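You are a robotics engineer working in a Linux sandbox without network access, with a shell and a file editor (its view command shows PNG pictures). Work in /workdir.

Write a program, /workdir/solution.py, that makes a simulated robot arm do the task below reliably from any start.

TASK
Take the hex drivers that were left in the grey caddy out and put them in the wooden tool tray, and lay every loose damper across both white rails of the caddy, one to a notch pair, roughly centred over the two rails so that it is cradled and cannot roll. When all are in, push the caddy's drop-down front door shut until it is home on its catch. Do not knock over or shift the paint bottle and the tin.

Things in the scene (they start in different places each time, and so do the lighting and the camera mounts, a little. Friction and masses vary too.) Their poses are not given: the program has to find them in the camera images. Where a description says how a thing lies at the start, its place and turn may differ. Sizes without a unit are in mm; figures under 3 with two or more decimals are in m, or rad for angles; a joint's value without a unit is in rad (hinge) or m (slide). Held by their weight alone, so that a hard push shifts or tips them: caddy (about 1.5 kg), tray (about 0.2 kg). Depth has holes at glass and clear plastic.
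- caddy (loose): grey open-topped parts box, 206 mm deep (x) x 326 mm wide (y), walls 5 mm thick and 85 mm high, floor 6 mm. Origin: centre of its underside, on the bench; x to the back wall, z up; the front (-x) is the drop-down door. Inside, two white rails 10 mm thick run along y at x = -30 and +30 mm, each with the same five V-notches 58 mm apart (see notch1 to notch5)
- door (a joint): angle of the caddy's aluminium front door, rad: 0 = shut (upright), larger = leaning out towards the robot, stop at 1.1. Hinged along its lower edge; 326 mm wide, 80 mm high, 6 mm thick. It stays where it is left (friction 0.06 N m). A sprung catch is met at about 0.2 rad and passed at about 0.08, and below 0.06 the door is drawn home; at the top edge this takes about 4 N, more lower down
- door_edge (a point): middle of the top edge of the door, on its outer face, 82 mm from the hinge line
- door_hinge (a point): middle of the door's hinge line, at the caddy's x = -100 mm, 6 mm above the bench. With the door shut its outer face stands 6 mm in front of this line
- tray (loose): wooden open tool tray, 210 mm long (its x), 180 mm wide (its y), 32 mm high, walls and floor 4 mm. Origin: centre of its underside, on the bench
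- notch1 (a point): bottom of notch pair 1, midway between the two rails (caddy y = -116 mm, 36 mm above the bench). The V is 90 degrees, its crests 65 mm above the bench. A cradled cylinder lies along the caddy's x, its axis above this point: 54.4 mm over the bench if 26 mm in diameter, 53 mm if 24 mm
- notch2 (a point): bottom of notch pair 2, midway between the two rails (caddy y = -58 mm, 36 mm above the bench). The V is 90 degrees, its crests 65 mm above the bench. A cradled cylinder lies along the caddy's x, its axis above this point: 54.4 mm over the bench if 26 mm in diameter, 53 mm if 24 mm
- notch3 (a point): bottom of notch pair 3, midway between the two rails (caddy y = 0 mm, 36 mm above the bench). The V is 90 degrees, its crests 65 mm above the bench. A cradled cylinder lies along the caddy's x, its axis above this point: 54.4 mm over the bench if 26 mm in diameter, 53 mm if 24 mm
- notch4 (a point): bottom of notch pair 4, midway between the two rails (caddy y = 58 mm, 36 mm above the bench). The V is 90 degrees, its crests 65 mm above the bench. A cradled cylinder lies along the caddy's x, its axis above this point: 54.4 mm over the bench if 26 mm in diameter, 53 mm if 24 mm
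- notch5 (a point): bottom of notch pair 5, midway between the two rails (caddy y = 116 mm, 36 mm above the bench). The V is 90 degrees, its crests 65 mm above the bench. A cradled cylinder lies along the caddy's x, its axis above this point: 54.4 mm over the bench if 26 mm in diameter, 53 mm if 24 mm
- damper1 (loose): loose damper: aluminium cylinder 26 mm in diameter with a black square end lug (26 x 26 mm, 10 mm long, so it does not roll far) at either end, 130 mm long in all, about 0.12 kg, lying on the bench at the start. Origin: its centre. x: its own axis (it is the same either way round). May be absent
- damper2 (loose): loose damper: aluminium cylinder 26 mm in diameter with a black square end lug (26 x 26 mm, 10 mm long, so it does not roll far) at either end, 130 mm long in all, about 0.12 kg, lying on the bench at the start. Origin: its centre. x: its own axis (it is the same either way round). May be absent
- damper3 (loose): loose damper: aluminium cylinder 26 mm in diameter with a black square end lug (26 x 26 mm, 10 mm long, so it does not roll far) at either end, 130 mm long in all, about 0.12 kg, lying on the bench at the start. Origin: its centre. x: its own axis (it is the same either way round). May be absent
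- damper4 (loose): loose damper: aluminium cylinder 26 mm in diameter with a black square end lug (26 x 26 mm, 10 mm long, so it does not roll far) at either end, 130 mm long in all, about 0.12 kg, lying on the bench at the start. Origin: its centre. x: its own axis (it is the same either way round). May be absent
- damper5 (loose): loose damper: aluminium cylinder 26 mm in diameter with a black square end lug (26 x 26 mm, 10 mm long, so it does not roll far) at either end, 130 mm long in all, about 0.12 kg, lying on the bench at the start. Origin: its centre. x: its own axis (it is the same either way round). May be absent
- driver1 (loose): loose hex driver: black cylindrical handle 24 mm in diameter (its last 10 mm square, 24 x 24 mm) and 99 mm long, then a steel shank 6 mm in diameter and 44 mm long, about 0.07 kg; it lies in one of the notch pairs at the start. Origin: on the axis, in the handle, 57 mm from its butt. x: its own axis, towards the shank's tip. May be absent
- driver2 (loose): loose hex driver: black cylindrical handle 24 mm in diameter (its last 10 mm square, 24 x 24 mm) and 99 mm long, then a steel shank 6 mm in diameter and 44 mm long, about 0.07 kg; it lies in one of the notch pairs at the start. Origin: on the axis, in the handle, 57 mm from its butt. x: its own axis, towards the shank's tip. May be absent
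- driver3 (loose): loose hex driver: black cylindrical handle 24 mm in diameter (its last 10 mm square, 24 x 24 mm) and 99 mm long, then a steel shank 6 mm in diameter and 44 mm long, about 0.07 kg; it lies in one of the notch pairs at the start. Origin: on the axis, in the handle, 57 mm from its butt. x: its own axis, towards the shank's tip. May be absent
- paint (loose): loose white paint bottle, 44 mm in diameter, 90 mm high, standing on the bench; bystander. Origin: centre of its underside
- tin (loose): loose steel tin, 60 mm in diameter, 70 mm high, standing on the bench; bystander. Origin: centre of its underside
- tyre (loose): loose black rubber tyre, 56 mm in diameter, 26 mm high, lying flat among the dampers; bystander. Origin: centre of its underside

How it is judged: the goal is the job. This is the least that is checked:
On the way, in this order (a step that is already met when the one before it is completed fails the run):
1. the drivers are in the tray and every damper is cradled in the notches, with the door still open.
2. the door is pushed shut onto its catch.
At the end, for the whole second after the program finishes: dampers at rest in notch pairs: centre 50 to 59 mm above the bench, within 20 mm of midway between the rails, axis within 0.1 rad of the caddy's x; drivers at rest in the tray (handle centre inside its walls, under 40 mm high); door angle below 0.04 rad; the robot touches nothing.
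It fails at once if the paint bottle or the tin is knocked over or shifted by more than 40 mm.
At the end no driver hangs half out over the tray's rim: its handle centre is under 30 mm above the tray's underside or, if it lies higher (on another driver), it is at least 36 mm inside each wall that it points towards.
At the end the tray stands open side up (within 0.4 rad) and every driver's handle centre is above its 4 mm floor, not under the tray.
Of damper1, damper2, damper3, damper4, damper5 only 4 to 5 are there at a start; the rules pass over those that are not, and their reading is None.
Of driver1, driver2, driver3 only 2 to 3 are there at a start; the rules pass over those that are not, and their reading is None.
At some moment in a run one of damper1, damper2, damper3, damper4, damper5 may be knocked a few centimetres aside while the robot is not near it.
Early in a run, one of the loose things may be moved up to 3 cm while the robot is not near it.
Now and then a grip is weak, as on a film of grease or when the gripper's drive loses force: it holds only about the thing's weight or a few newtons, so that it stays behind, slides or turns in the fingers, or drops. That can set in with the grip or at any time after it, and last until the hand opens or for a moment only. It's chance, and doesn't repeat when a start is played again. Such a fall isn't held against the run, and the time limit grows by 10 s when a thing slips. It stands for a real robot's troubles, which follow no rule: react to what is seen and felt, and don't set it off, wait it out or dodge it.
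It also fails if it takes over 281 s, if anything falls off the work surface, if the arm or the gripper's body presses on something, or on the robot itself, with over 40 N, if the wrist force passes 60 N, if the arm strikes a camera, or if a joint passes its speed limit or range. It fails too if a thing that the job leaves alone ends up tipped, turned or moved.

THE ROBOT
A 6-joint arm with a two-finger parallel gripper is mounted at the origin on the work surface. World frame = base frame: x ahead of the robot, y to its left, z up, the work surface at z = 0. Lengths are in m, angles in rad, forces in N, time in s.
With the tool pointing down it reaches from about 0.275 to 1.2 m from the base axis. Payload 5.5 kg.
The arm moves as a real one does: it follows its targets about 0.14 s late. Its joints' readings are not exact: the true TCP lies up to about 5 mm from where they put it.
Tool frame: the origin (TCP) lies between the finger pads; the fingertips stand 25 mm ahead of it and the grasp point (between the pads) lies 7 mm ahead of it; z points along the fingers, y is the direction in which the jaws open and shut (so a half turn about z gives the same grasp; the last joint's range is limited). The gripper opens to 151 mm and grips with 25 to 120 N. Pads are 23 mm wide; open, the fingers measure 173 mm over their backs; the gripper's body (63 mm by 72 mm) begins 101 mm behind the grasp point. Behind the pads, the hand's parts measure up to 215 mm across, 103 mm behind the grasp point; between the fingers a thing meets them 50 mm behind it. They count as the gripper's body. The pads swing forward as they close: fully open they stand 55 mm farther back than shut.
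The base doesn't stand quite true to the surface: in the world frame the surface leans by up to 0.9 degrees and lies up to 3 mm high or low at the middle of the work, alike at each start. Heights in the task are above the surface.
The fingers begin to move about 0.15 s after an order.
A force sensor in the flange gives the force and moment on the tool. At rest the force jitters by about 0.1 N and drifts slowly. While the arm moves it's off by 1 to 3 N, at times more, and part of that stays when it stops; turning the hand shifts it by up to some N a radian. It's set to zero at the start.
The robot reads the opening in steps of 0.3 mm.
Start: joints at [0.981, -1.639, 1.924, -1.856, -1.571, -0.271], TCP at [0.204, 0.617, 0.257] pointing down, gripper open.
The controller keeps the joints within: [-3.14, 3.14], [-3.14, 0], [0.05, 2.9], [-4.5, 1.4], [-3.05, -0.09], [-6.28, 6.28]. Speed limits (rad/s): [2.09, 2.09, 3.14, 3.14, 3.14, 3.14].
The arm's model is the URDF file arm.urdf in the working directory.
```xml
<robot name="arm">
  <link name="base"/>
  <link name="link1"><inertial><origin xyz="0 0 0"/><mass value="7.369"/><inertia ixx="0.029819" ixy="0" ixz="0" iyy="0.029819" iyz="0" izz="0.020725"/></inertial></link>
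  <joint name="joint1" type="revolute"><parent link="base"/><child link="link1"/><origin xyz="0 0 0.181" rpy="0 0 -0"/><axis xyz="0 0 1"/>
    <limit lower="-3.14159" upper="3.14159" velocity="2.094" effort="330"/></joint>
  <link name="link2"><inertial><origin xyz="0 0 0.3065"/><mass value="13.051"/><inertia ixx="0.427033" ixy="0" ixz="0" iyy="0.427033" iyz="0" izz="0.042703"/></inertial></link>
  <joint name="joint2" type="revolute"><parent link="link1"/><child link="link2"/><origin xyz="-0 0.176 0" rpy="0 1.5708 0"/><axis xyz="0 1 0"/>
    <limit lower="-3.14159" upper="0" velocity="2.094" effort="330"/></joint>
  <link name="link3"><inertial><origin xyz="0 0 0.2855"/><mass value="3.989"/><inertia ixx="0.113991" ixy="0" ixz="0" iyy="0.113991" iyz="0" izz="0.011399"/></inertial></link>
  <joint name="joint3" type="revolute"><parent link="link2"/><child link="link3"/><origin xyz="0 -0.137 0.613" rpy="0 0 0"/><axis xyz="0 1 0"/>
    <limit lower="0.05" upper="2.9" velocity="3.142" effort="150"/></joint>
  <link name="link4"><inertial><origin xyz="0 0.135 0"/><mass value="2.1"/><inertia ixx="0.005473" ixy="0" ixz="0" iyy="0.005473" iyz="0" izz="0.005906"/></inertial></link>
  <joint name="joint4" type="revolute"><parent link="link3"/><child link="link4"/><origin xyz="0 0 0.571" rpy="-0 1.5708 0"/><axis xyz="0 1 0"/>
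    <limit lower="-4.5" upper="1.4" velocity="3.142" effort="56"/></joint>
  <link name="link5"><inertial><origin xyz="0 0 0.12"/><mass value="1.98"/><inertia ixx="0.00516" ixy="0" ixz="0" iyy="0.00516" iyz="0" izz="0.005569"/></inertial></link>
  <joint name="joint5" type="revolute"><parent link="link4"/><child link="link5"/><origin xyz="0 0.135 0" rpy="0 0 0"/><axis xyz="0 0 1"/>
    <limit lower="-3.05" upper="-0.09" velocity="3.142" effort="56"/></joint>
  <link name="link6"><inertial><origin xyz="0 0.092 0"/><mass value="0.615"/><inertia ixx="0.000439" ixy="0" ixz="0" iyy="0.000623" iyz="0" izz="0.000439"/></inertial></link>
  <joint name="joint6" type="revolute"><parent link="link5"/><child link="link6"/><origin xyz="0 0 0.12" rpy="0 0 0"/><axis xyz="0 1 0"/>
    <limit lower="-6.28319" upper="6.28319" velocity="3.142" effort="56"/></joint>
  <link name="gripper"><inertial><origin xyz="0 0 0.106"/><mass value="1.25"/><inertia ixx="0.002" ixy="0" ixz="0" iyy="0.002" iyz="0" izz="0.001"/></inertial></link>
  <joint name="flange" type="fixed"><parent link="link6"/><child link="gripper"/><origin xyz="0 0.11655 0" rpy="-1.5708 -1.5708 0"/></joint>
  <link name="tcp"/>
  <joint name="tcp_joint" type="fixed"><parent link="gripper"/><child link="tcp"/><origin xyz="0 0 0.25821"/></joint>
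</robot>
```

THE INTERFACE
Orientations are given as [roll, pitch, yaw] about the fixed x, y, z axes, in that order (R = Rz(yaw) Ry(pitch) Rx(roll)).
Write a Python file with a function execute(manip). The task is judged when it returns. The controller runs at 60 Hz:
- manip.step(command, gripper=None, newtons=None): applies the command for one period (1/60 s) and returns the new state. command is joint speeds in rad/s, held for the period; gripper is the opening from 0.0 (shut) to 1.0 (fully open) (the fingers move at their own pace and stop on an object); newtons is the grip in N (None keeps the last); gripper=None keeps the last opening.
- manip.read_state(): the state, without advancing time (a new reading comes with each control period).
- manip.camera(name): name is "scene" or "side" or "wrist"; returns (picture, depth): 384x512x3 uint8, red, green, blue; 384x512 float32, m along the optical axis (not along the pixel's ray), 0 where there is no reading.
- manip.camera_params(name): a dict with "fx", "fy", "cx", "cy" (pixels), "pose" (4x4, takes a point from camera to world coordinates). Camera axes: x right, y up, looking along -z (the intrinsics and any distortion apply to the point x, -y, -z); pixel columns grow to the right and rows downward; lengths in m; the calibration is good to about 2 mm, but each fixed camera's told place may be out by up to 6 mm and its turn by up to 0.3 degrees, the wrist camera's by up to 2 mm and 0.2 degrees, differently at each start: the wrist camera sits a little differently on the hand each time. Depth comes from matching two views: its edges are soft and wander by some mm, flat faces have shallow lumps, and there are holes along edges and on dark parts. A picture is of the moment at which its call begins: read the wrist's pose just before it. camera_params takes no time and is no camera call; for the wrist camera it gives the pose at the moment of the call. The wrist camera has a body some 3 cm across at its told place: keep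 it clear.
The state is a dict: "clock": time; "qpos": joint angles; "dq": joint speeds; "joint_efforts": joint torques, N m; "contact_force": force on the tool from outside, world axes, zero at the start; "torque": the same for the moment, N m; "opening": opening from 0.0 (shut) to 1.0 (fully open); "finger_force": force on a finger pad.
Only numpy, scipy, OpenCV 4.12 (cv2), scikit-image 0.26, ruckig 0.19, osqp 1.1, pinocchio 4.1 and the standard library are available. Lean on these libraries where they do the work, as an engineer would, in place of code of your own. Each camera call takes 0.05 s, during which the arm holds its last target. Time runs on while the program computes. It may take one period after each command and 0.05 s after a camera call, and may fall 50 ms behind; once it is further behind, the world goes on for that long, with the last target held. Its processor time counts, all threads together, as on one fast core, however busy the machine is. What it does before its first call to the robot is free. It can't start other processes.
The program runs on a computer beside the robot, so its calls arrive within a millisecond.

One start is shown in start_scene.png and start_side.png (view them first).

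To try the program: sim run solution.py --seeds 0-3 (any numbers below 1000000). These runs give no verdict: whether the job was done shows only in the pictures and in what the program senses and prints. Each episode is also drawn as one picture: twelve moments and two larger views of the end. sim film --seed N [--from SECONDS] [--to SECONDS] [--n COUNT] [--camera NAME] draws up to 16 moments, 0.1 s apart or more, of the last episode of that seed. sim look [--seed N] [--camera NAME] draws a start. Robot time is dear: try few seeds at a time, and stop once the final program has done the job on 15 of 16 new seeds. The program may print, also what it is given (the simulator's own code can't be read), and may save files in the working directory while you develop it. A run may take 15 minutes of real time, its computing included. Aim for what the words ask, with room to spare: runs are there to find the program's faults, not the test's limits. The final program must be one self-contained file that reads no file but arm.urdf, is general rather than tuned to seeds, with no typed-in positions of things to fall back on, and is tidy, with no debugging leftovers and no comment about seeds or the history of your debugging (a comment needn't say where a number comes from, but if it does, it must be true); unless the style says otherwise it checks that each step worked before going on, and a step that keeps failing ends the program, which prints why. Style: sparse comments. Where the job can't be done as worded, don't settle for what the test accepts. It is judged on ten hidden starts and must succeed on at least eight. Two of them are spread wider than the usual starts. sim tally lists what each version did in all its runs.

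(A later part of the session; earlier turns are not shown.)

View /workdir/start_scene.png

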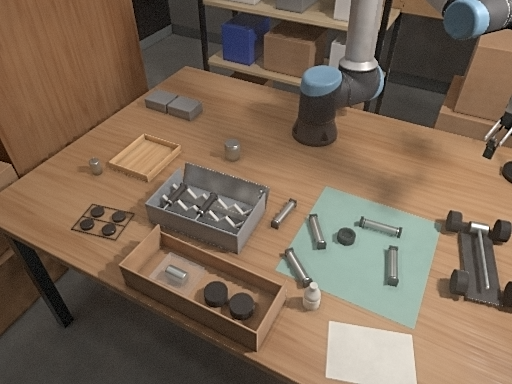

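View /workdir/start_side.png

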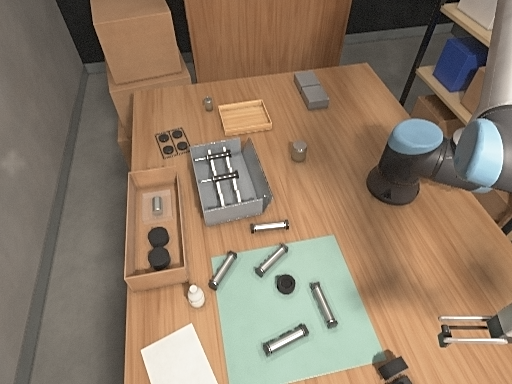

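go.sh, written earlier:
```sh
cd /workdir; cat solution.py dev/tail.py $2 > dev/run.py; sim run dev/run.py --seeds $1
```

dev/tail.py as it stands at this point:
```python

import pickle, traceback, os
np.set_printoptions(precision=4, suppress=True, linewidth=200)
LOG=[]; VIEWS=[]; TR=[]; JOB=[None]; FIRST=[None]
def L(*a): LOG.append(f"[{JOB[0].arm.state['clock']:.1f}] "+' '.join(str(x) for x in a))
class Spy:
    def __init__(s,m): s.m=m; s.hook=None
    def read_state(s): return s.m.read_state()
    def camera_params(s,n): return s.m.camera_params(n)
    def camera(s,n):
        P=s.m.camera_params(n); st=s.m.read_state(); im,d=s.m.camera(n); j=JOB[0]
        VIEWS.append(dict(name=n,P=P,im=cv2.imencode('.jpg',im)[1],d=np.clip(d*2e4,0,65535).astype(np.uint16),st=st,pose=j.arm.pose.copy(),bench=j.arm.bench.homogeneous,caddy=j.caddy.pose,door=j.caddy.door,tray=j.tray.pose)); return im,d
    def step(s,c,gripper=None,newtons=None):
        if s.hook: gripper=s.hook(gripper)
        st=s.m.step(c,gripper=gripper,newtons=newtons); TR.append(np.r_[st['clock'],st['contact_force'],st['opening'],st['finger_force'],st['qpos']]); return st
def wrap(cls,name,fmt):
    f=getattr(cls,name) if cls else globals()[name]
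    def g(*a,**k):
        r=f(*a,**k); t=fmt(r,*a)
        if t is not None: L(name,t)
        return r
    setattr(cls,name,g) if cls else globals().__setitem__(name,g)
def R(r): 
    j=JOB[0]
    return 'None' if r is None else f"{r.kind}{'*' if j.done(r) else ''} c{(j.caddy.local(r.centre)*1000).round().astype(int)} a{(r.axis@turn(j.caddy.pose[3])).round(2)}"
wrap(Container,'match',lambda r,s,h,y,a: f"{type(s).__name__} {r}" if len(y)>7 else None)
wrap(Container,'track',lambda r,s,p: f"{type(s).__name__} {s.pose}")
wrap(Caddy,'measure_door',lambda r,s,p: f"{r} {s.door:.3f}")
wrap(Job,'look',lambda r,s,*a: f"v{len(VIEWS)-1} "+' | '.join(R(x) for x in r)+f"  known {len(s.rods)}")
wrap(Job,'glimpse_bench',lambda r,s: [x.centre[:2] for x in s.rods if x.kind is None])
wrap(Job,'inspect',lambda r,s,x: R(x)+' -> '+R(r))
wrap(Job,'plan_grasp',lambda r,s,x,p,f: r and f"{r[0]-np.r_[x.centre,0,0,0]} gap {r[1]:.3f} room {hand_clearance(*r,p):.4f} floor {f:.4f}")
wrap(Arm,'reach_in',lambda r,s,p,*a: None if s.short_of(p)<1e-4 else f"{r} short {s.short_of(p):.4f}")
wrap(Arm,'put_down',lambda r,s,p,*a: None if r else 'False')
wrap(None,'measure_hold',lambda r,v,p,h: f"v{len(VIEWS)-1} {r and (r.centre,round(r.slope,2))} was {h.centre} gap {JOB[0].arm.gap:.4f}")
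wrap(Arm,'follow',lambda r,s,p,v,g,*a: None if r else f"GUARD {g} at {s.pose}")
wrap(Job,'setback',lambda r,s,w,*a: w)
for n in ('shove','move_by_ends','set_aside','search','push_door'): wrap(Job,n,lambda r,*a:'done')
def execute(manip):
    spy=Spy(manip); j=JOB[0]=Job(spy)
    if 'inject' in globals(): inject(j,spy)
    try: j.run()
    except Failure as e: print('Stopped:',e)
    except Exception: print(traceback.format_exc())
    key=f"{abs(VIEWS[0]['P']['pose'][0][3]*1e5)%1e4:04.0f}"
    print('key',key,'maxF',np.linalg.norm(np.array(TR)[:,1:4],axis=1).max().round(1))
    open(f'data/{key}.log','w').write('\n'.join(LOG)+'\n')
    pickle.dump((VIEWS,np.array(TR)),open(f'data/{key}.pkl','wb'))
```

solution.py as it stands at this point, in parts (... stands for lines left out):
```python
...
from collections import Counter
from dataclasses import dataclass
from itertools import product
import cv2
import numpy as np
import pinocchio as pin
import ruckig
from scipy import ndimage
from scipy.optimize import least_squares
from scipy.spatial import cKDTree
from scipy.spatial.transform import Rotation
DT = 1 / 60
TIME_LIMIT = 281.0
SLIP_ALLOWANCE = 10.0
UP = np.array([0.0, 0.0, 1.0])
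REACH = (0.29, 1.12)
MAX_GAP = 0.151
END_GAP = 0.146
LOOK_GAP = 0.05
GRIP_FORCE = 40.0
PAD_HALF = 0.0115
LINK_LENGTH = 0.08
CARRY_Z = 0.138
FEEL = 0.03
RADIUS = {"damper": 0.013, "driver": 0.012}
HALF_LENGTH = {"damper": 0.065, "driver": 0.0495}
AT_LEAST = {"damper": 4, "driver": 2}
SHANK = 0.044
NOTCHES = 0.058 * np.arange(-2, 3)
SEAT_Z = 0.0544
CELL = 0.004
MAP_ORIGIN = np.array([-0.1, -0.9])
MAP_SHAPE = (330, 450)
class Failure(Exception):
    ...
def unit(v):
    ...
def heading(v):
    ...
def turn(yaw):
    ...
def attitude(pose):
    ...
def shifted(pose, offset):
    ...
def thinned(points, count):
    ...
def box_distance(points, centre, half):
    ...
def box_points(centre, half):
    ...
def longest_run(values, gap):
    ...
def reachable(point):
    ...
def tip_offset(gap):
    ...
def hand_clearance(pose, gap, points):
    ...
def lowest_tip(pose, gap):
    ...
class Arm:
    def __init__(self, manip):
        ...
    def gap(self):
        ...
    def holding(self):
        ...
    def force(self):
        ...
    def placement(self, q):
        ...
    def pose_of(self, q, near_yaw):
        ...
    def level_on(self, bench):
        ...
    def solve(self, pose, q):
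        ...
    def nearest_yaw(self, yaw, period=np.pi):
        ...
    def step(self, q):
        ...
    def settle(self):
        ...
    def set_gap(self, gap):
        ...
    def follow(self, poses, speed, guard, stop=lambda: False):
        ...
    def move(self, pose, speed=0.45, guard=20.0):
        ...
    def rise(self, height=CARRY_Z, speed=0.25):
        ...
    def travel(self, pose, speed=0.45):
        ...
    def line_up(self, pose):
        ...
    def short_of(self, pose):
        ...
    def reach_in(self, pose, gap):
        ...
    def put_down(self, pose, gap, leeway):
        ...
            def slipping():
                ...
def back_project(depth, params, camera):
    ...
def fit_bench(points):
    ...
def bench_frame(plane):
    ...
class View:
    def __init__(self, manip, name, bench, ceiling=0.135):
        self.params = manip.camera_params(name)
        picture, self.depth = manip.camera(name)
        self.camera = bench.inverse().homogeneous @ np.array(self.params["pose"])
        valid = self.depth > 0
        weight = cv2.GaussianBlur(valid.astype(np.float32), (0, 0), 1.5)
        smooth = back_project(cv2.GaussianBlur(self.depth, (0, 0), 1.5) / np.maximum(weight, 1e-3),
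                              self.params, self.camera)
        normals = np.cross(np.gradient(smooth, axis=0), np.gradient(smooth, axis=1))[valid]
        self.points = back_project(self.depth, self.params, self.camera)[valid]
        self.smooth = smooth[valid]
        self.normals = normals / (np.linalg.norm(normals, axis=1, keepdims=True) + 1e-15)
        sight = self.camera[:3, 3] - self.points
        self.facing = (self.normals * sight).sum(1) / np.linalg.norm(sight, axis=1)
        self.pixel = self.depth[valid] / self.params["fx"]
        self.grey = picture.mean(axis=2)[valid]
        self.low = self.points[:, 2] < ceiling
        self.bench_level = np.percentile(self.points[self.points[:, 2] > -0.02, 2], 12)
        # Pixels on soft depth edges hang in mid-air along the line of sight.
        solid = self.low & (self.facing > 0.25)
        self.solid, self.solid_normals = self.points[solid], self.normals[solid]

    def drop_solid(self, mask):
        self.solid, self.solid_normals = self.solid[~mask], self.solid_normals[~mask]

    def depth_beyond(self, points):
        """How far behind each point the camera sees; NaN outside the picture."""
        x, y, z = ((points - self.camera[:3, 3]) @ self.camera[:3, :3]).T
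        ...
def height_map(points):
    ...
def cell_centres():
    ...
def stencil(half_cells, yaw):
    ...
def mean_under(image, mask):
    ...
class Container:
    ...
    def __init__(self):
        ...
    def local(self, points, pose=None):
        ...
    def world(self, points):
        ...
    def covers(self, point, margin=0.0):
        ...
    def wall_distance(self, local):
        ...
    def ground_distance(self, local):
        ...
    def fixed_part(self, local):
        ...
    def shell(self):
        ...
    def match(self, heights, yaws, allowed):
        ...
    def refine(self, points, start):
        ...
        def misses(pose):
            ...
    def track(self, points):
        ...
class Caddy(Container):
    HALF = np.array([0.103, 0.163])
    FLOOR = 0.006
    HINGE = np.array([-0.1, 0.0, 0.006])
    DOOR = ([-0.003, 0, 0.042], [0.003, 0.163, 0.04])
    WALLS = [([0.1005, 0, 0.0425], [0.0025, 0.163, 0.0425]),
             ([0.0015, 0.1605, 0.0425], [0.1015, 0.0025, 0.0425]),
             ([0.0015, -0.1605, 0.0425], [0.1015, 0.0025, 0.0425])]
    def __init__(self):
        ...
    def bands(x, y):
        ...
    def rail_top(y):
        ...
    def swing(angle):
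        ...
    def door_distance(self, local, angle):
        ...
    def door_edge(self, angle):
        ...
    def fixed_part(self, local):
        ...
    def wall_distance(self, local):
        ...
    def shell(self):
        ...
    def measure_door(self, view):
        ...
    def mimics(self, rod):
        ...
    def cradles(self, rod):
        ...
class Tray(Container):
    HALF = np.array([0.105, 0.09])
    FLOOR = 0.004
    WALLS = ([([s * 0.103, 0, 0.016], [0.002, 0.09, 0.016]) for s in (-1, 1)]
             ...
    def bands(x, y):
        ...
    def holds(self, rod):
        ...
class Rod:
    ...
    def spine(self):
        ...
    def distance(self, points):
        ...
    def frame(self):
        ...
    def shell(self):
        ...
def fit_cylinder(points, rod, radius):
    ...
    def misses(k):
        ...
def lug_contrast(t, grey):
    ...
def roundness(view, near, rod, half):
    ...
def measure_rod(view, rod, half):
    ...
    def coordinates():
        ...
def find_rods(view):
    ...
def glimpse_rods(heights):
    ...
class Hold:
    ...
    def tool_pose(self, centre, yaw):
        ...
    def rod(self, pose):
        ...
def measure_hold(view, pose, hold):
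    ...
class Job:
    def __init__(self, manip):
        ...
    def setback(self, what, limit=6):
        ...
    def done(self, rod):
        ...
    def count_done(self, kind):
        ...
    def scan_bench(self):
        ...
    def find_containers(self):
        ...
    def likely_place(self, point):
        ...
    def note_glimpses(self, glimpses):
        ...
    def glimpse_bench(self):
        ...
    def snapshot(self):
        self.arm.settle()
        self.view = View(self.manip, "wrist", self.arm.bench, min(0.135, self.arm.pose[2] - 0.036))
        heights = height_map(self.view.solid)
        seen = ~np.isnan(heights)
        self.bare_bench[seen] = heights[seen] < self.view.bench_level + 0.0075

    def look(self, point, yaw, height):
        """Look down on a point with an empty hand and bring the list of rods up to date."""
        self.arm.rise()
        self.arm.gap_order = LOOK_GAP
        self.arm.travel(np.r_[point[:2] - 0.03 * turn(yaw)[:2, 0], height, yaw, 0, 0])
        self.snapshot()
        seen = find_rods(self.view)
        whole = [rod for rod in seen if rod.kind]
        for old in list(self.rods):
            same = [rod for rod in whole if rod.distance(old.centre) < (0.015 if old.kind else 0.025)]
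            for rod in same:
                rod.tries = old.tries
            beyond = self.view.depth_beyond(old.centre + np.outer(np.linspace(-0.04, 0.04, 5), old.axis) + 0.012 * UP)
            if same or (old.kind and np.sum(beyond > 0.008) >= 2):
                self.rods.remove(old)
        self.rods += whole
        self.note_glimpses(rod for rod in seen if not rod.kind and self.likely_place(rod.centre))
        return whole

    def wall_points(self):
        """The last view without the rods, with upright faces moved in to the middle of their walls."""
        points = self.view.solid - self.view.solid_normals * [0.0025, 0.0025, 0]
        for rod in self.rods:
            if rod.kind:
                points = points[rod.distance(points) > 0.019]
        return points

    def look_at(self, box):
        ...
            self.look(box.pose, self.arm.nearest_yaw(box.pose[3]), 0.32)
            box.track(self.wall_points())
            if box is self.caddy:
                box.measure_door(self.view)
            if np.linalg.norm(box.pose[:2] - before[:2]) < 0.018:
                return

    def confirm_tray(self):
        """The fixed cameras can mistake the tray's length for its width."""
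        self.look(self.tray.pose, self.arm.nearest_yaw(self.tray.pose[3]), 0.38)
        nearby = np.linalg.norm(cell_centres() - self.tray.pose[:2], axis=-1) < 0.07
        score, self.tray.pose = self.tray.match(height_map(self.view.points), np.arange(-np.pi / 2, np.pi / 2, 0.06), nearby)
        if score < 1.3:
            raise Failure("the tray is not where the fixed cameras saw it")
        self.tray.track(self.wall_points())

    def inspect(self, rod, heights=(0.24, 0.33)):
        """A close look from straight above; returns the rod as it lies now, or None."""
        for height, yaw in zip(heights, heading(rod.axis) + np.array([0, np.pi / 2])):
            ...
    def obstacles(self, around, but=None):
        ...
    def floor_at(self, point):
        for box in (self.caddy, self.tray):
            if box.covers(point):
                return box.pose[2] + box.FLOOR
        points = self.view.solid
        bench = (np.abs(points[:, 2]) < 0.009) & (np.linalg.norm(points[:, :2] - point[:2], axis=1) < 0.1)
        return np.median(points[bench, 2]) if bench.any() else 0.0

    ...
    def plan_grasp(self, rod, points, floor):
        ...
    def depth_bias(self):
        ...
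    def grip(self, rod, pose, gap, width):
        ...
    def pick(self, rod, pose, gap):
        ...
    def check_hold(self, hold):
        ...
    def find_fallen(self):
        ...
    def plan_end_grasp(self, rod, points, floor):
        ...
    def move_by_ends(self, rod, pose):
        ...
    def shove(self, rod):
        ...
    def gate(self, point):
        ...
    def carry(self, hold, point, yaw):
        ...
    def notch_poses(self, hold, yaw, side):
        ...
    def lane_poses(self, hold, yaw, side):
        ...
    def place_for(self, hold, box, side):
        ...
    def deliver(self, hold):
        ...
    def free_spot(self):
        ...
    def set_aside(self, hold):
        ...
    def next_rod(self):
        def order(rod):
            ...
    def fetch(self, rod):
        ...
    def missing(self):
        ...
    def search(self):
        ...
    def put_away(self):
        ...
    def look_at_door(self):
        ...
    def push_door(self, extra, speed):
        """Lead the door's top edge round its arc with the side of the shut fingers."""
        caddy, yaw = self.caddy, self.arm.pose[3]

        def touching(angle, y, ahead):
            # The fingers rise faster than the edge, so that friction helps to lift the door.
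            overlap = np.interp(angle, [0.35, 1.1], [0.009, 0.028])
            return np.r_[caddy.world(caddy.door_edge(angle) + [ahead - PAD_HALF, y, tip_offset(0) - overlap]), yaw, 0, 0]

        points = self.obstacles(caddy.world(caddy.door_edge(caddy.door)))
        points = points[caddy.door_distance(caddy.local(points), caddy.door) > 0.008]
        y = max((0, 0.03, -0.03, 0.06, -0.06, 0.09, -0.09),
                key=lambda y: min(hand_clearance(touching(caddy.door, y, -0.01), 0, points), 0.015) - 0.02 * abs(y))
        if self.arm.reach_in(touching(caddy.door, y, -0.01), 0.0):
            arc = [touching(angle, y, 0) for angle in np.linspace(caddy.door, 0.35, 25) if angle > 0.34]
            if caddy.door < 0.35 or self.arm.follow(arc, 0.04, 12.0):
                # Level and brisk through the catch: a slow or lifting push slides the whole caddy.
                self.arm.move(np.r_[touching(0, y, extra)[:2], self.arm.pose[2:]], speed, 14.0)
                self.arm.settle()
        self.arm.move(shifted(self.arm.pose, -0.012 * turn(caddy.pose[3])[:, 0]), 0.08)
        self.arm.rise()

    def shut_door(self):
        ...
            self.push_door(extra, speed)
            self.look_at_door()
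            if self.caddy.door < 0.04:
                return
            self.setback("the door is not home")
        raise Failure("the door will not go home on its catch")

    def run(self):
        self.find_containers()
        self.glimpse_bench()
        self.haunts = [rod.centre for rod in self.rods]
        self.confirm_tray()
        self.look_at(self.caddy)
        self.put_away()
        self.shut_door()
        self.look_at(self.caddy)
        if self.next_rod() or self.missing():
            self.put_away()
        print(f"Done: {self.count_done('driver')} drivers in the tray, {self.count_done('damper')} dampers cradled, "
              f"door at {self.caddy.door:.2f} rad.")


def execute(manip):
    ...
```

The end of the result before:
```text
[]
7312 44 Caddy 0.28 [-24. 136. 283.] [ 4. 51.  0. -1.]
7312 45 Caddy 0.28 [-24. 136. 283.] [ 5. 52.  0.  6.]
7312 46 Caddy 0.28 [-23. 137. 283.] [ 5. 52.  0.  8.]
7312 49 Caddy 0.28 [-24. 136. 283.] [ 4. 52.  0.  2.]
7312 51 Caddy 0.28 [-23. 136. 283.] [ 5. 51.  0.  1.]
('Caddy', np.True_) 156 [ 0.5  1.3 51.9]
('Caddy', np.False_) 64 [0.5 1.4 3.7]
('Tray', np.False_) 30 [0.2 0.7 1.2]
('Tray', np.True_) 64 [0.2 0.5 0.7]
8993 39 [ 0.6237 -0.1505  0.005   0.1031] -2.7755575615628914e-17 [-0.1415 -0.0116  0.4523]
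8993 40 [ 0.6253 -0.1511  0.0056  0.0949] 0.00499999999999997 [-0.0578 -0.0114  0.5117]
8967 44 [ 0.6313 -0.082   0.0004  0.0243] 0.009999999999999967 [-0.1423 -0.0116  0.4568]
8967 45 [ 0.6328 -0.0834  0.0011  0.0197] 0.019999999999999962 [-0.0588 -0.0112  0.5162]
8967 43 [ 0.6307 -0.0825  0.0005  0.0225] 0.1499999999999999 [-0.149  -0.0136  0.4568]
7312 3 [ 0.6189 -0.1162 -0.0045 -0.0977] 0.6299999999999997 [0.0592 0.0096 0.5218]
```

```bash
cd /workdir; rm data/7312.pkl data/8967.pkl; sh dev/go.sh 100-105; for f in $(ls -t data/*.log | head -6); do echo $f; grep "GUARD\|short\|put_down\|> None\|done" $f | cut -c1-150; grep "measure_door\|track Caddy" $f | tail -6| cut -c1-80; done
```

```text
seed 100: ran (119.76 s, 7.54 s of it while the program computed)
  peaks (forces smoothed over 0.04 s; joint_speed as a share of its limit): {'wrist_N': 12.12, 'joint_speed': 0.6}
  printed:
    Done: 2 drivers in the tray, 4 dampers cradled, door at -0.00 rad.
    key 0204 maxF 35.1
seed 101: ran (161.17 s, 9.3 s of it while the program computed)
  peaks (forces smoothed over 0.04 s; joint_speed as a share of its limit): {'wrist_N': 11.57, 'joint_speed': 0.57}
  printed:
    Done: 3 drivers in the tray, 5 dampers cradled, door at -0.02 rad.
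    key 0268 maxF 31.4
seed 102: ran (153.2 s, 10.02 s of it while the program computed)
  peaks (forces smoothed over 0.04 s; joint_speed as a share of its limit): {'wrist_N': 12.09, 'joint_speed': 0.62}
  printed:
    Done: 3 drivers in the tray, 5 dampers cradled, door at 0.02 rad.
    key 0090 maxF 33.4
seed 103: ran (144.17 s, 8.9 s of it while the program computed)
  peaks (forces smoothed over 0.04 s; joint_speed as a share of its limit): {'wrist_N': 13.6, 'joint_speed': 0.6}
  printed:
    78 s: a damper slipped out of the fingers
    Done: 3 drivers in the tray, 4 dampers cradled, door at -0.03 rad.
    key 7009 maxF 37.3
seed 104: ran (140.12 s, 8.41 s of it while the program computed)
  peaks (forces smoothed over 0.04 s; joint_speed as a share of its limit): {'wrist_N': 11.81, 'joint_speed': 0.69}
  printed:
    Done: 2 drivers in the tray, 5 dampers cradled, door at -0.01 rad.
    key 9847 maxF 33.8
seed 105: ran (138.12 s, 8.38 s of it while the program computed)
  peaks (forces smoothed over 0.04 s; joint_speed as a share of its limit): {'wrist_N': 14.44, 'joint_speed': 0.65}
  printed:
    Done: 3 drivers in the tray, 4 dampers cradled, door at -0.03 rad.
    key 7418 maxF 40.4
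seed 100 drawn, picture: /workdir/pics/film_20_100.png
seed 101 drawn, picture: /workdir/pics/film_20_101.png
seed 102 drawn, picture: /workdir/pics/film_20_102.png
seed 103 drawn, picture: /workdir/pics/film_20_103.png
seed 104 drawn, picture: /workdir/pics/film_20_104.png
seed 105 drawn, picture: /workdir/pics/film_20_105.png
6 run
data/7418.log
[134.0] push_door done
[126.5] track Caddy [ 0.5849 -0.1304 -0.0078  0.0185]
[126.5] measure_door True 0.685
[135.2] track Caddy [ 0.5849 -0.1302 -0.0078  0.0218]
[135.2] measure_door True -0.015
[136.5] track Caddy [ 0.5846 -0.1317 -0.007   0.0128]
[136.5] measure_door True -0.025
data/9847.log
[19.7] follow GUARD 5.0 at [ 0.4589 -0.4826  0.0332 -0.0064 -0.04   -0.    ]
[136.0] push_door done
[128.5] track Caddy [ 0.5647 -0.1418 -0.0002 -0.0742]
[128.5] measure_door True 0.710
[137.2] track Caddy [ 0.5651 -0.1422 -0.0001 -0.0782]
[137.2] measure_door True -0.015
[138.5] track Caddy [ 0.5654 -0.1428  0.0005 -0.0828]
[138.5] measure_door True -0.005
data/0268.log
[109.3] inspect None c[-134  369   16] a[-0.85  0.53  0.  ] -> None
[157.0] push_door done
[148.8] track Caddy [ 0.6217 -0.1105 -0.0026  0.0361]
[148.8] measure_door True 0.865
[158.2] track Caddy [ 0.6242 -0.1106 -0.0026  0.0393]
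[158.2] measure_door True -0.005
[159.6] track Caddy [ 0.6241 -0.1117 -0.0019  0.0273]
[159.6] measure_door True -0.015
data/0090.log
[149.0] push_door done
[140.8] track Caddy [ 0.6083 -0.0528 -0.0048 -0.0337]
[140.8] measure_door True 0.875
[150.2] track Caddy [ 0.6094 -0.0525 -0.0048 -0.0291]
[150.2] measure_door True 0.020
[151.6] track Caddy [ 0.6101 -0.054  -0.0039 -0.0364]
[151.6] measure_door True 0.020
data/7009.log
[140.1] push_door done
[132.6] track Caddy [ 0.6036 -0.0063  0.0018  0.0963]
[132.6] measure_door True 0.725
[141.2] track Caddy [ 0.6038 -0.0059  0.0018  0.0968]
[141.2] measure_door True -0.020
[142.6] track Caddy [ 0.6042 -0.007   0.0025  0.0966]
[142.6] measure_door True -0.025
data/0204.log
[19.4] follow GUARD 5.0 at [ 0.5839 -0.3641  0.0346  0.0905 -0.02   -0.    ]
[34.5] follow GUARD 5.0 at [ 0.5741 -0.3132  0.0346  0.0905 -0.04   -0.    ]
[115.7] push_door done
[108.9] track Caddy [ 0.6472  0.0072  0.0006 -0.1032]
[108.9] measure_door True 0.520
[116.9] track Caddy [ 0.6511  0.0067  0.0007 -0.1033]
[116.9] measure_door True -0.000
[118.2] track Caddy [ 0.6513  0.0064  0.0011 -0.1047]
[118.2] measure_door True -0.000
```

```bash
cd /workdir; cat > dev/ends.py <<'E'
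import cv2,numpy as np,sys,glob,os
ims=[]
for s in sys.argv[1:]:
    f=max(glob.glob(f'pics/film_*_{s}.png'),key=os.path.getmtime); im=cv2.imread(f)[675:]; im=np.hstack([im[:300,80:540],im[80:380,680:1080]]); cv2.putText(im,s,(5,25),0,.8,(0,255,255),2); ims.append(im)
cv2.imwrite('m.png',np.vstack([np.hstack(ims[k:k+2]) for k in range(0,len(ims),2)]))
E
python dev/ends.py 100 101 102 103 104 105; for k in 7418 0090 0268; do grep "track Tray" data/$k.log | head -1;  grep "plan_grasp\|measure_hold" data/$k.log | cut -c1-140 | sed -n '1,2p;10,14p'; done
```

View /workdir/m.png

```text
[5.3] track Tray [ 0.5053 -0.4531 -0.0073  0.0184]
[8.9] plan_grasp [0.0071 0.0002 0.011  0.0279 0.0111 0.    ] gap 0.033 room 0.0075 floor -0.0020
[14.3] measure_hold v5 (array([-0.0047,  0.    ,  0.01  ]), np.float64(0.0)) was [-0.007   0.      0.0111] gap 0.0213
[56.5] plan_grasp [ 0.     -0.      0.0139 -0.2548  0.0036  0.    ] gap 0.048 room 0.0594 floor -0.0075
[62.2] measure_hold v17 (array([0.0004, 0.    , 0.017 ]), np.float64(-0.02)) was [0.    0.    0.015] gap 0.0232
[65.0] measure_hold v18 (array([-0.0003,  0.    ,  0.017 ]), np.float64(-0.02)) was [0.0004 0.     0.017 ] gap 0.0232
[72.4] plan_grasp [-0.      0.      0.0139 -0.1462 -0.0002  0.    ] gap 0.048 room 0.0505 floor -0.0082
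[78.0] measure_hold v21 (array([-0.0003,  0.    ,  0.016 ]), np.float64(-0.02)) was [-0.      0.      0.0139] gap 0.0232
[5.2] track Tray [ 0.4997 -0.3324 -0.0042  0.0251]
[8.7] plan_grasp [ 0.0072  0.0011  0.0109 -0.0423  0.009  -0.13  ] gap 0.046 room 0.0058 floor 0.0005
[14.7] measure_hold v5 (array([-0.0056,  0.    ,  0.011 ]), np.float64(0.0)) was [-0.007  -0.      0.0111] gap 0.0217
[56.4] plan_grasp [ 0.0003  0.0024  0.0188 -0.1415 -0.0034 -0.13  ] gap 0.041 room 0.0060 floor -0.0047
[62.6] measure_hold v17 (array([0.0017, 0.    , 0.02  ]), np.float64(0.02)) was [-0.     -0.      0.0191] gap 0.0229
[65.0] measure_hold v18 (array([0.0018, 0.    , 0.02  ]), np.float64(0.02)) was [0.0017 0.     0.02  ] gap 0.0229
[72.3] plan_grasp [-0.      0.      0.0139 -0.5191 -0.0038  0.    ] gap 0.048 room 0.0165 floor -0.0048
[78.0] measure_hold v21 (array([0.0001, 0.    , 0.016 ]), np.float64(0.0)) was [-0.      0.      0.0141] gap 0.0232
[6.5] track Tray [ 0.458  -0.5192 -0.0033 -0.0143]
[10.3] plan_grasp [0.0071 0.0001 0.011  0.0129 0.0077 0.    ] gap 0.033 room 0.0067 floor 0.0028
[15.6] measure_hold v5 (array([-0.0055,  0.    ,  0.01  ]), np.float64(0.0)) was [-0.007   0.      0.0111] gap 0.0217
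[59.1] plan_grasp [-0.      0.      0.0139 -0.5597 -0.0018  0.    ] gap 0.048 room 0.0845 floor -0.0015
[64.7] measure_hold v17 (array([-0.0005,  0.    ,  0.016 ]), np.float64(0.0)) was [-0.    -0.     0.015] gap 0.0232
[67.7] measure_hold v18 (array([-0.   ,  0.   ,  0.016]), np.float64(0.0)) was [-0.0005  0.      0.016 ] gap 0.0232
[74.9] plan_grasp [ 0.0001 -0.      0.0139 -0.2591  0.0052  0.    ] gap 0.048 room 0.0276 floor -0.0010
[80.6] measure_hold v21 (array([-0.0002,  0.    ,  0.015 ]), np.float64(0.02)) was [ 0.    -0.     0.015] gap 0.0232
```

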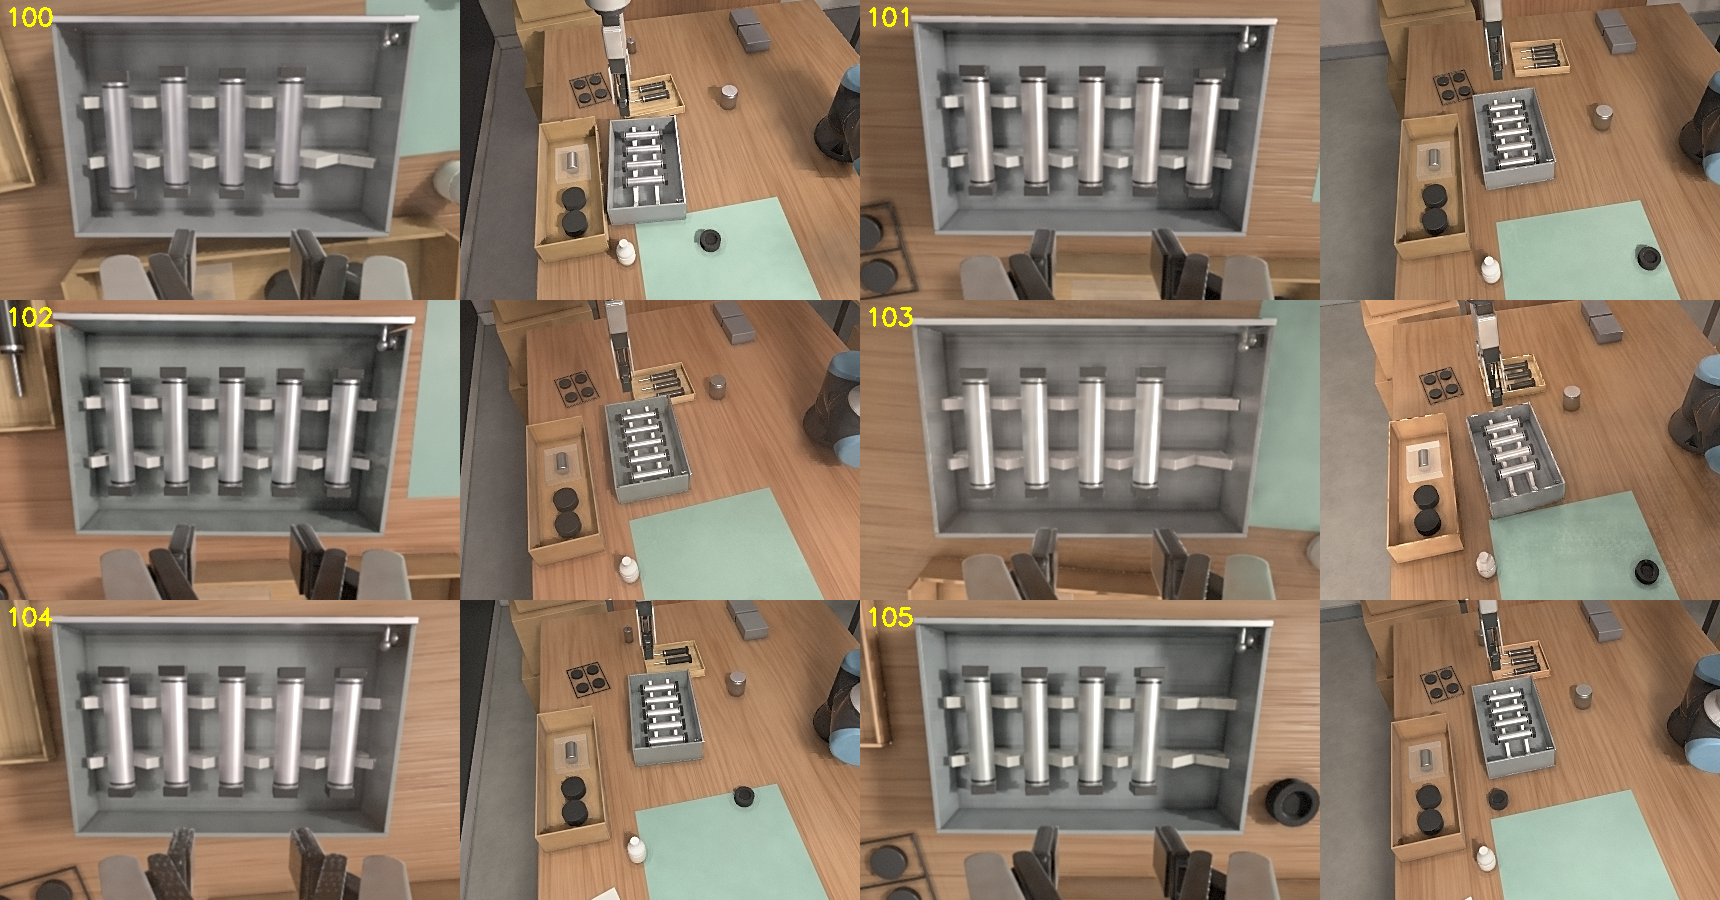

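```bash
cd /workdir; python - <<'E'
import cv2,numpy as np,pickle
rows=[]
for k in ('0090','0204','7418','0268'):
    V,T=pickle.load(open(f'data/{k}.pkl','rb'))
    r=[]
    for o,(y0,x0,x1) in ((V[-2],(80,70,400)),(V[-1],(0,90,370))):
        im=cv2.imdecode(o['im'],1)[...,::-1]; r+=[cv2.resize(im[y0:y0+60,x:x+70],None,fx=6,fy=6,interpolation=cv2.INTER_CUBIC) for x in(x0,x1)]
    rows.append(np.hstack(r))
    t=[float(l[1:l.index(']')]) for l in open(f'data/{k}.log') if 'push_door' in l][0]
    np.set_printoptions(precision=1,suppress=True,linewidth=220); m=(T[:,0]>t-2.7)&(T[:,0]<t-0.9); print(k); print(T[m][::3,[1,3]].T)
cv2.imwrite('m.png',np.vstack(rows))
E
```

View /workdir/m.png

```text
0090
[[-0.3 -0.8 -0.6 -0.2 -0.9 -0.4 -0.9 -0.4 -1.  -0.3 -0.4 -0.  -0.1 -0.3 -0.5 -0.3 -1.4 -2.5 -1.8 -1.8 -2.2 -1.  -1.7 -6.5 -3.1 -2.7 -0.9 -0.5 -0.2 -0.3 -0.3 -0.6 -0.2  0.1  0.4  0.9]
 [-1.3 -1.6 -0.7 -0.5 -0.2 -0.1 -1.   0.  -0.3 -0.8 -1.3 -0.5 -0.7 -0.3 -0.3 -0.2  0.1  2.5  2.2  1.7  2.3  1.   0.8  5.2  4.   1.7  1.5  0.8  0.4  0.2  0.   0.4  0.4  0.2  0.5  0.1]]
0204
[[ 2.2  0.8 -1.2 -0.9  0.7  1.2  1.1  1.3  1.3  1.   1.1  1.2  0.6  0.8  0.8  0.9  0.5 -0.7 -0.8 -0.8  0.  -0.6 -4.4 -3.  -0.7  0.9  2.3  2.6  2.   2.   2.1  2.2  2.4  3.   2.7  3.1]
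 [ 0.9  1.5  4.3  2.9  0.5 -0.3 -1.  -0.5 -0.8  0.2  0.3  0.7  0.4  0.4  0.1  0.2  0.2  1.8  2.2  2.3  2.   2.1  6.3  4.1  4.6  2.   1.2  0.2  0.6  0.5  1.2  1.   0.8  0.9  0.8  1.4]]
7418
[[ -6.   -6.5  -7.   -6.1  -5.8  -6.7  -7.   -6.4  -6.2  -5.9  -6.1  -6.1  -5.7  -5.9  -5.9  -6.1  -6.9  -8.4  -8.1  -7.9  -7.4  -7.1 -12.1 -10.1  -6.8  -5.8  -5.7  -5.7  -6.1  -6.   -6.2  -6.3  -6.5  -5.5  -5.   -5.1]
 [ -0.7  -0.3  -1.1  -0.9  -2.2  -0.9  -1.8  -1.2  -1.5  -1.   -1.   -0.4  -0.4  -0.6  -0.7  -1.    0.6   2.8   2.2   2.3   2.2   1.2   7.7   5.4   3.8   1.6  -0.3   0.4   0.4   0.4   0.3   0.    0.    0.    0.   -0.2]]
0268
[[-3.2 -3.1 -3.5 -3.6 -3.1 -3.  -2.6 -3.2 -2.9 -2.7 -2.5 -2.6 -3.  -2.8 -2.9 -2.5 -3.  -4.6 -5.  -4.6 -4.6 -5.  -9.6 -7.8 -5.7 -3.4 -2.4 -1.7 -2.1 -2.1 -2.  -2.2 -2.  -1.9 -1.7 -1.2]
 [-0.9 -1.1 -1.2 -1.7 -0.8 -1.3 -1.3 -1.  -1.4 -0.9 -1.5 -2.1 -1.6 -0.9 -1.2 -1.1 -1.5  1.7  1.7  3.2  2.3  1.2  5.3  4.2  2.9  1.4  0.4  0.2  0.1 -0.2 -0.6  0.3 -0.1  0.2  0.5  0.4]]
```

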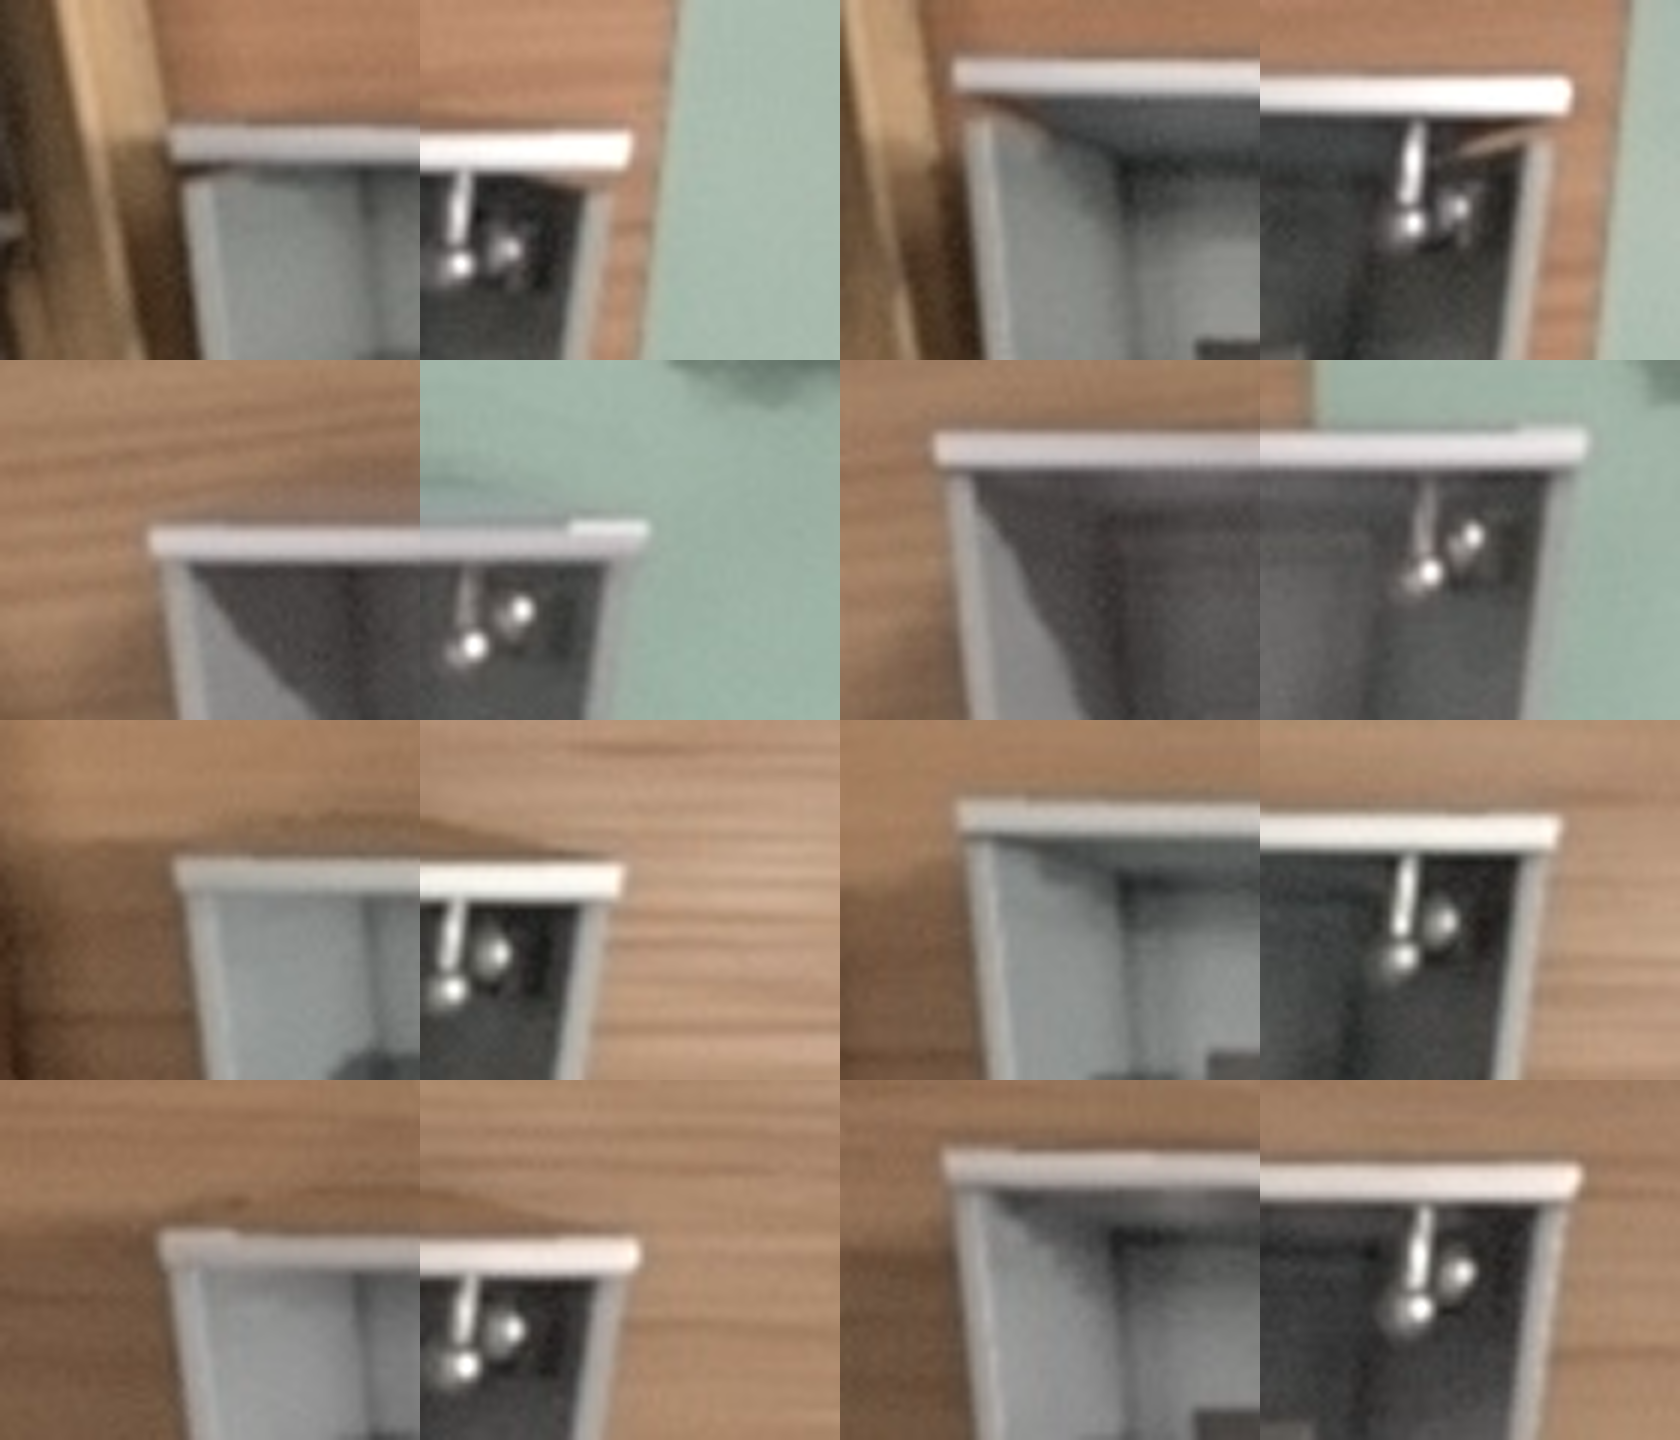

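```bash
cd /workdir; python - <<'E'
exec(open('dev/ed.py').read())
a=s.index("        if self.arm.reach_in(touching("); b=s.index("    def run(self)")
s=s[:a]+'''        if not self.arm.reach_in(touching(caddy.door, y, -0.01), 0.0):
            return False
        inward, at_stop = turn(caddy.pose[3])[:, 0], False
        arc = [touching(angle, y, 0) for angle in np.linspace(caddy.door, 0.35, 25)]
        if caddy.door < 0.35 or self.arm.follow(arc, 0.04, 12.0):
            # Level and brisk through the catch: a slow or lifting push slides the whole caddy.
            self.arm.move(np.r_[touching(0, y, extra)[:2], self.arm.pose[2:]], speed, 14.0)
            self.arm.move(shifted(self.arm.pose, -0.003 * inward), 0.03)
            self.arm.settle()
            # The last millimetres are too few for the camera, so go on until the stop is felt.
            at_stop = not self.arm.move(shifted(self.arm.pose, 0.012 * inward), 0.008, 4.0)
        self.arm.move(shifted(self.arm.pose, -0.012 * inward), 0.08)
        self.arm.rise()
        return at_stop

    def shut_door(self):
        self.look_at_door()
        for extra, speed in ((0.0, 0.07), (0.002, 0.09), (0.004, 0.02), (0.006, 0.12)):
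            at_stop = self.push_door(extra, speed)
            self.look_at_door()
            if self.caddy.door < (0.045 if at_stop else 0.005):
                return
            self.setback("the door is not home")
        raise Failure("the door will not go home on its catch")

'''+s[b:]
rep('''with the side of the shut fingers."""''','''with the side of the shut fingers; True if it met its stop."""''')
rep('''        print(f"Done: {self.count_done('driver')} drivers in the tray, {self.count_done('damper')} dampers cradled, "
              f"door at {self.caddy.door:.2f} rad.")''','''        print(f"Done: {self.count_done('driver')} drivers in the tray, {self.count_done('damper')} dampers cradled, "
              "door shut.")''')
rep('''    def confirm_tray(self):
        """The fixed cameras can mistake the tray's length for its width."""
        self.look(self.tray.pose, self.arm.nearest_yaw(self.tray.pose[3]), 0.38)
''','''    def confirm_tray(self):
        """The fixed cameras can mistake the tray's length for its width, and the bench's height."""
        yaw = self.arm.nearest_yaw(self.tray.pose[3])
        self.hover(self.tray.pose, yaw, 0.38)
        self.arm.level_on(self.arm.bench * pin.SE3(np.eye(3), self.view.bench_height(self.tray.pose, 0.25) * UP))
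        self.look(self.tray.pose, yaw, 0.38)
''')
rep('''    def look(self, point, yaw, height):
        """Look down on a point with an empty hand and bring the list of rods up to date."""
        self.arm.rise()
        self.arm.gap_order = LOOK_GAP
        self.arm.travel(np.r_[point[:2] - 0.03 * turn(yaw)[:2, 0], height, yaw, 0, 0])
        self.snapshot()
''','''    def hover(self, point, yaw, height):
        self.arm.rise()
        self.arm.gap_order = LOOK_GAP
        self.arm.travel(np.r_[point[:2] - 0.03 * turn(yaw)[:2, 0], height, yaw, 0, 0])
        self.snapshot()

    def look(self, point, yaw, height):
        """Look down on a point with an empty hand and bring the list of rods up to date."""
        self.hover(point, yaw, height)
''')
rep('''        points = self.view.solid
        bench = (np.abs(points[:, 2]) < 0.009) & (np.linalg.norm(points[:, :2] - point[:2], axis=1) < 0.1)
        return np.median(points[bench, 2]) if bench.any() else 0.0
''','''        return self.view.bench_height(point, 0.1)
''')
rep('''    def drop_solid(self''','''    def bench_height(self, point, radius):
        z = self.solid[np.linalg.norm(self.solid[:, :2] - point[:2], axis=1) < radius, 2]
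        z = z[np.abs(z - self.bench_level) < 0.007]
        return np.median(z) if len(z) else 0.0

    def drop_solid(self''')
E
sed -i "s/wrap(Job,n,lambda r,\*a:'done')/wrap(Job,n,lambda r,*a:f'done {r}')/" dev/tail.py
sed -i "s/self.bench_level = np.percentile(self.points\[self.points\[:, 2\] > -0.02, 2\], 12)/self.bench_level = np.percentile(self.points[self.points[:, 2] > -0.025, 2], 12)/" solution.py
sh dev/go.sh 102; sh dev/go.sh 100; sh dev/go.sh 21-22 dev/inj.py; for f in $(ls -t data/*.log | head -4); do echo $f; grep "track Tray" $f | head -1; grep "measure_door\|track Caddy\|GUARD\|push_" $f | tail -8| cut -c1-100; done
```

```text
seed 102: ran (161.77 s, 10.07 s of it while the program computed)
  peaks (forces smoothed over 0.04 s; joint_speed as a share of its limit): {'wrist_N': 12.22, 'joint_speed': 0.62}
  printed:
    93 s: a damper slipped out of the fingers
    Done: 3 drivers in the tray, 5 dampers cradled, door shut.
    key 0090 maxF 33.8
seed 102 drawn, picture: /workdir/pics/film_21_102.png
1 run
seed 100: ran (121.75 s, 7.82 s of it while the program computed)
  peaks (forces smoothed over 0.04 s; joint_speed as a share of its limit): {'wrist_N': 12.14, 'joint_speed': 0.6}
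  printed:
    Done: 2 drivers in the tray, 4 dampers cradled, door shut.
    key 0204 maxF 34.9
seed 100 drawn, picture: /workdir/pics/film_22_100.png
1 run
seed 21: ran (211.54 s, 12.96 s of it while the program computed)
  peaks (forces smoothed over 0.04 s; joint_speed as a share of its limit): {'wrist_N': 11.88, 'joint_speed': 0.62}
  printed:
    inject 15.2 driver [-0.0019 -0.1769  0.1407]
    17 s: a driver slipped out of the fingers
    inject 27.6 driver [-0.0003 -0.2045  0.1401]
    29 s: a driver slipped out of the fingers
    48 s: no room for the fingers across a driver
    72 s: a driver is not seen lying in its place
    88 s: no room for the fingers across a driver
    inject 108.3 driver [-0.0059 -0.3846  0.0694]
    inject 120.2 damper [-0.0001  0.085   0.1394]
    121 s: a damper slipped out of the fingers
    inject 181.6 damper [-0.0013  0.116   0.1393]
    182 s: a damper slipped out of the fingers
    Done: 3 drivers in the tray, 5 dampers cradled, door shut.
    key 7224 maxF 29.7
seed 22: ran (151.68 s, 8.73 s of it while the program computed)
  peaks (forces smoothed over 0.04 s; joint_speed as a share of its limit): {'wrist_N': 11.88, 'joint_speed': 0.65}
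  printed:
    inject 32.9 driver [-0.1133 -0.2893  0.1186]
    34 s: a driver slipped out of the fingers
    inject 45.6 damper [-0.0002  0.095   0.1391]
    47 s: a damper slipped out of the fingers
    inject 56.0 damper [0.059  0.4488 0.1394]
    56 s: a damper cannot be put in as it is held
    58 s: a damper slipped out of the fingers
    inject 74.2 damper [-0.0011 -0.116   0.092 ]
    84 s: a damper slipped out of the fingers
    inject 130.0 damper [-0.0017  0.116   0.0792]
    Done: 2 drivers in the tray, 5 dampers cradled, door shut.
    key 8345 maxF 34.4
seed 21 drawn, picture: /workdir/pics/film_24_21.png
seed 22 drawn, picture: /workdir/pics/film_24_22.png
2 run
data/7224.log
[5.6] track Tray [ 0.5768 -0.3542 -0.001  -0.0705]
[197.8] track Caddy [ 0.5958  0.0298 -0.0019 -0.0847]
[197.8] measure_door True 0.865
[206.2] follow GUARD 4.0 at [ 0.482   0.0395  0.0951 -3.229   0.      0.    ]
[207.4] push_door done True
[208.6] track Caddy [ 0.5978  0.0299 -0.0019 -0.0847]
[208.6] measure_door True -0.020
[209.9] track Caddy [ 0.5984  0.0292 -0.0012 -0.0894]
[209.9] measure_door True -0.020
data/8345.log
[5.7] track Tray [ 0.5033 -0.4251 -0.001   0.0775]
[139.8] track Caddy [ 0.5887 -0.1316 -0.0011  0.0445]
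[139.8] measure_door True 0.410
[146.3] follow GUARD 4.0 at [ 0.4719 -0.1368  0.0959 -3.0928 -0.      0.    ]
[147.5] push_door done True
[148.7] track Caddy [ 0.5898 -0.1312 -0.0012  0.0483]
[148.7] measure_door True -0.010
[150.1] track Caddy [ 0.5894 -0.1325 -0.0005  0.0427]
[150.1] measure_door True -0.010
data/0204.log
[5.5] track Tray [ 0.5873 -0.3121 -0.001   0.0878]
[109.6] track Caddy [ 0.6477  0.0071  0.     -0.1051]
[109.6] measure_door True 0.530
[116.5] follow GUARD 4.0 at [0.5324 0.0193 0.097  3.0358 0.     0.    ]
[117.7] push_door done True
[118.8] track Caddy [ 0.6513  0.0069 -0.0001 -0.1014]
[118.8] measure_door True -0.005
[120.2] track Caddy [ 0.6521  0.0063  0.0004 -0.1029]
[120.2] measure_door True 0.010
data/0090.log
[5.6] track Tray [ 0.4995 -0.3325 -0.0013  0.0266]
[147.9] track Caddy [ 0.6086 -0.0527 -0.0017 -0.0354]
[147.9] measure_door True 0.875
[156.4] follow GUARD 4.0 at [ 0.4942 -0.0486  0.0952  3.1061  0.      0.    ]
[157.6] push_door done True
[158.8] track Caddy [ 0.6098 -0.053  -0.0019 -0.034 ]
[158.8] measure_door True -0.020
[160.2] track Caddy [ 0.6097 -0.054  -0.0009 -0.0358]
[160.2] measure_door True -0.035
```

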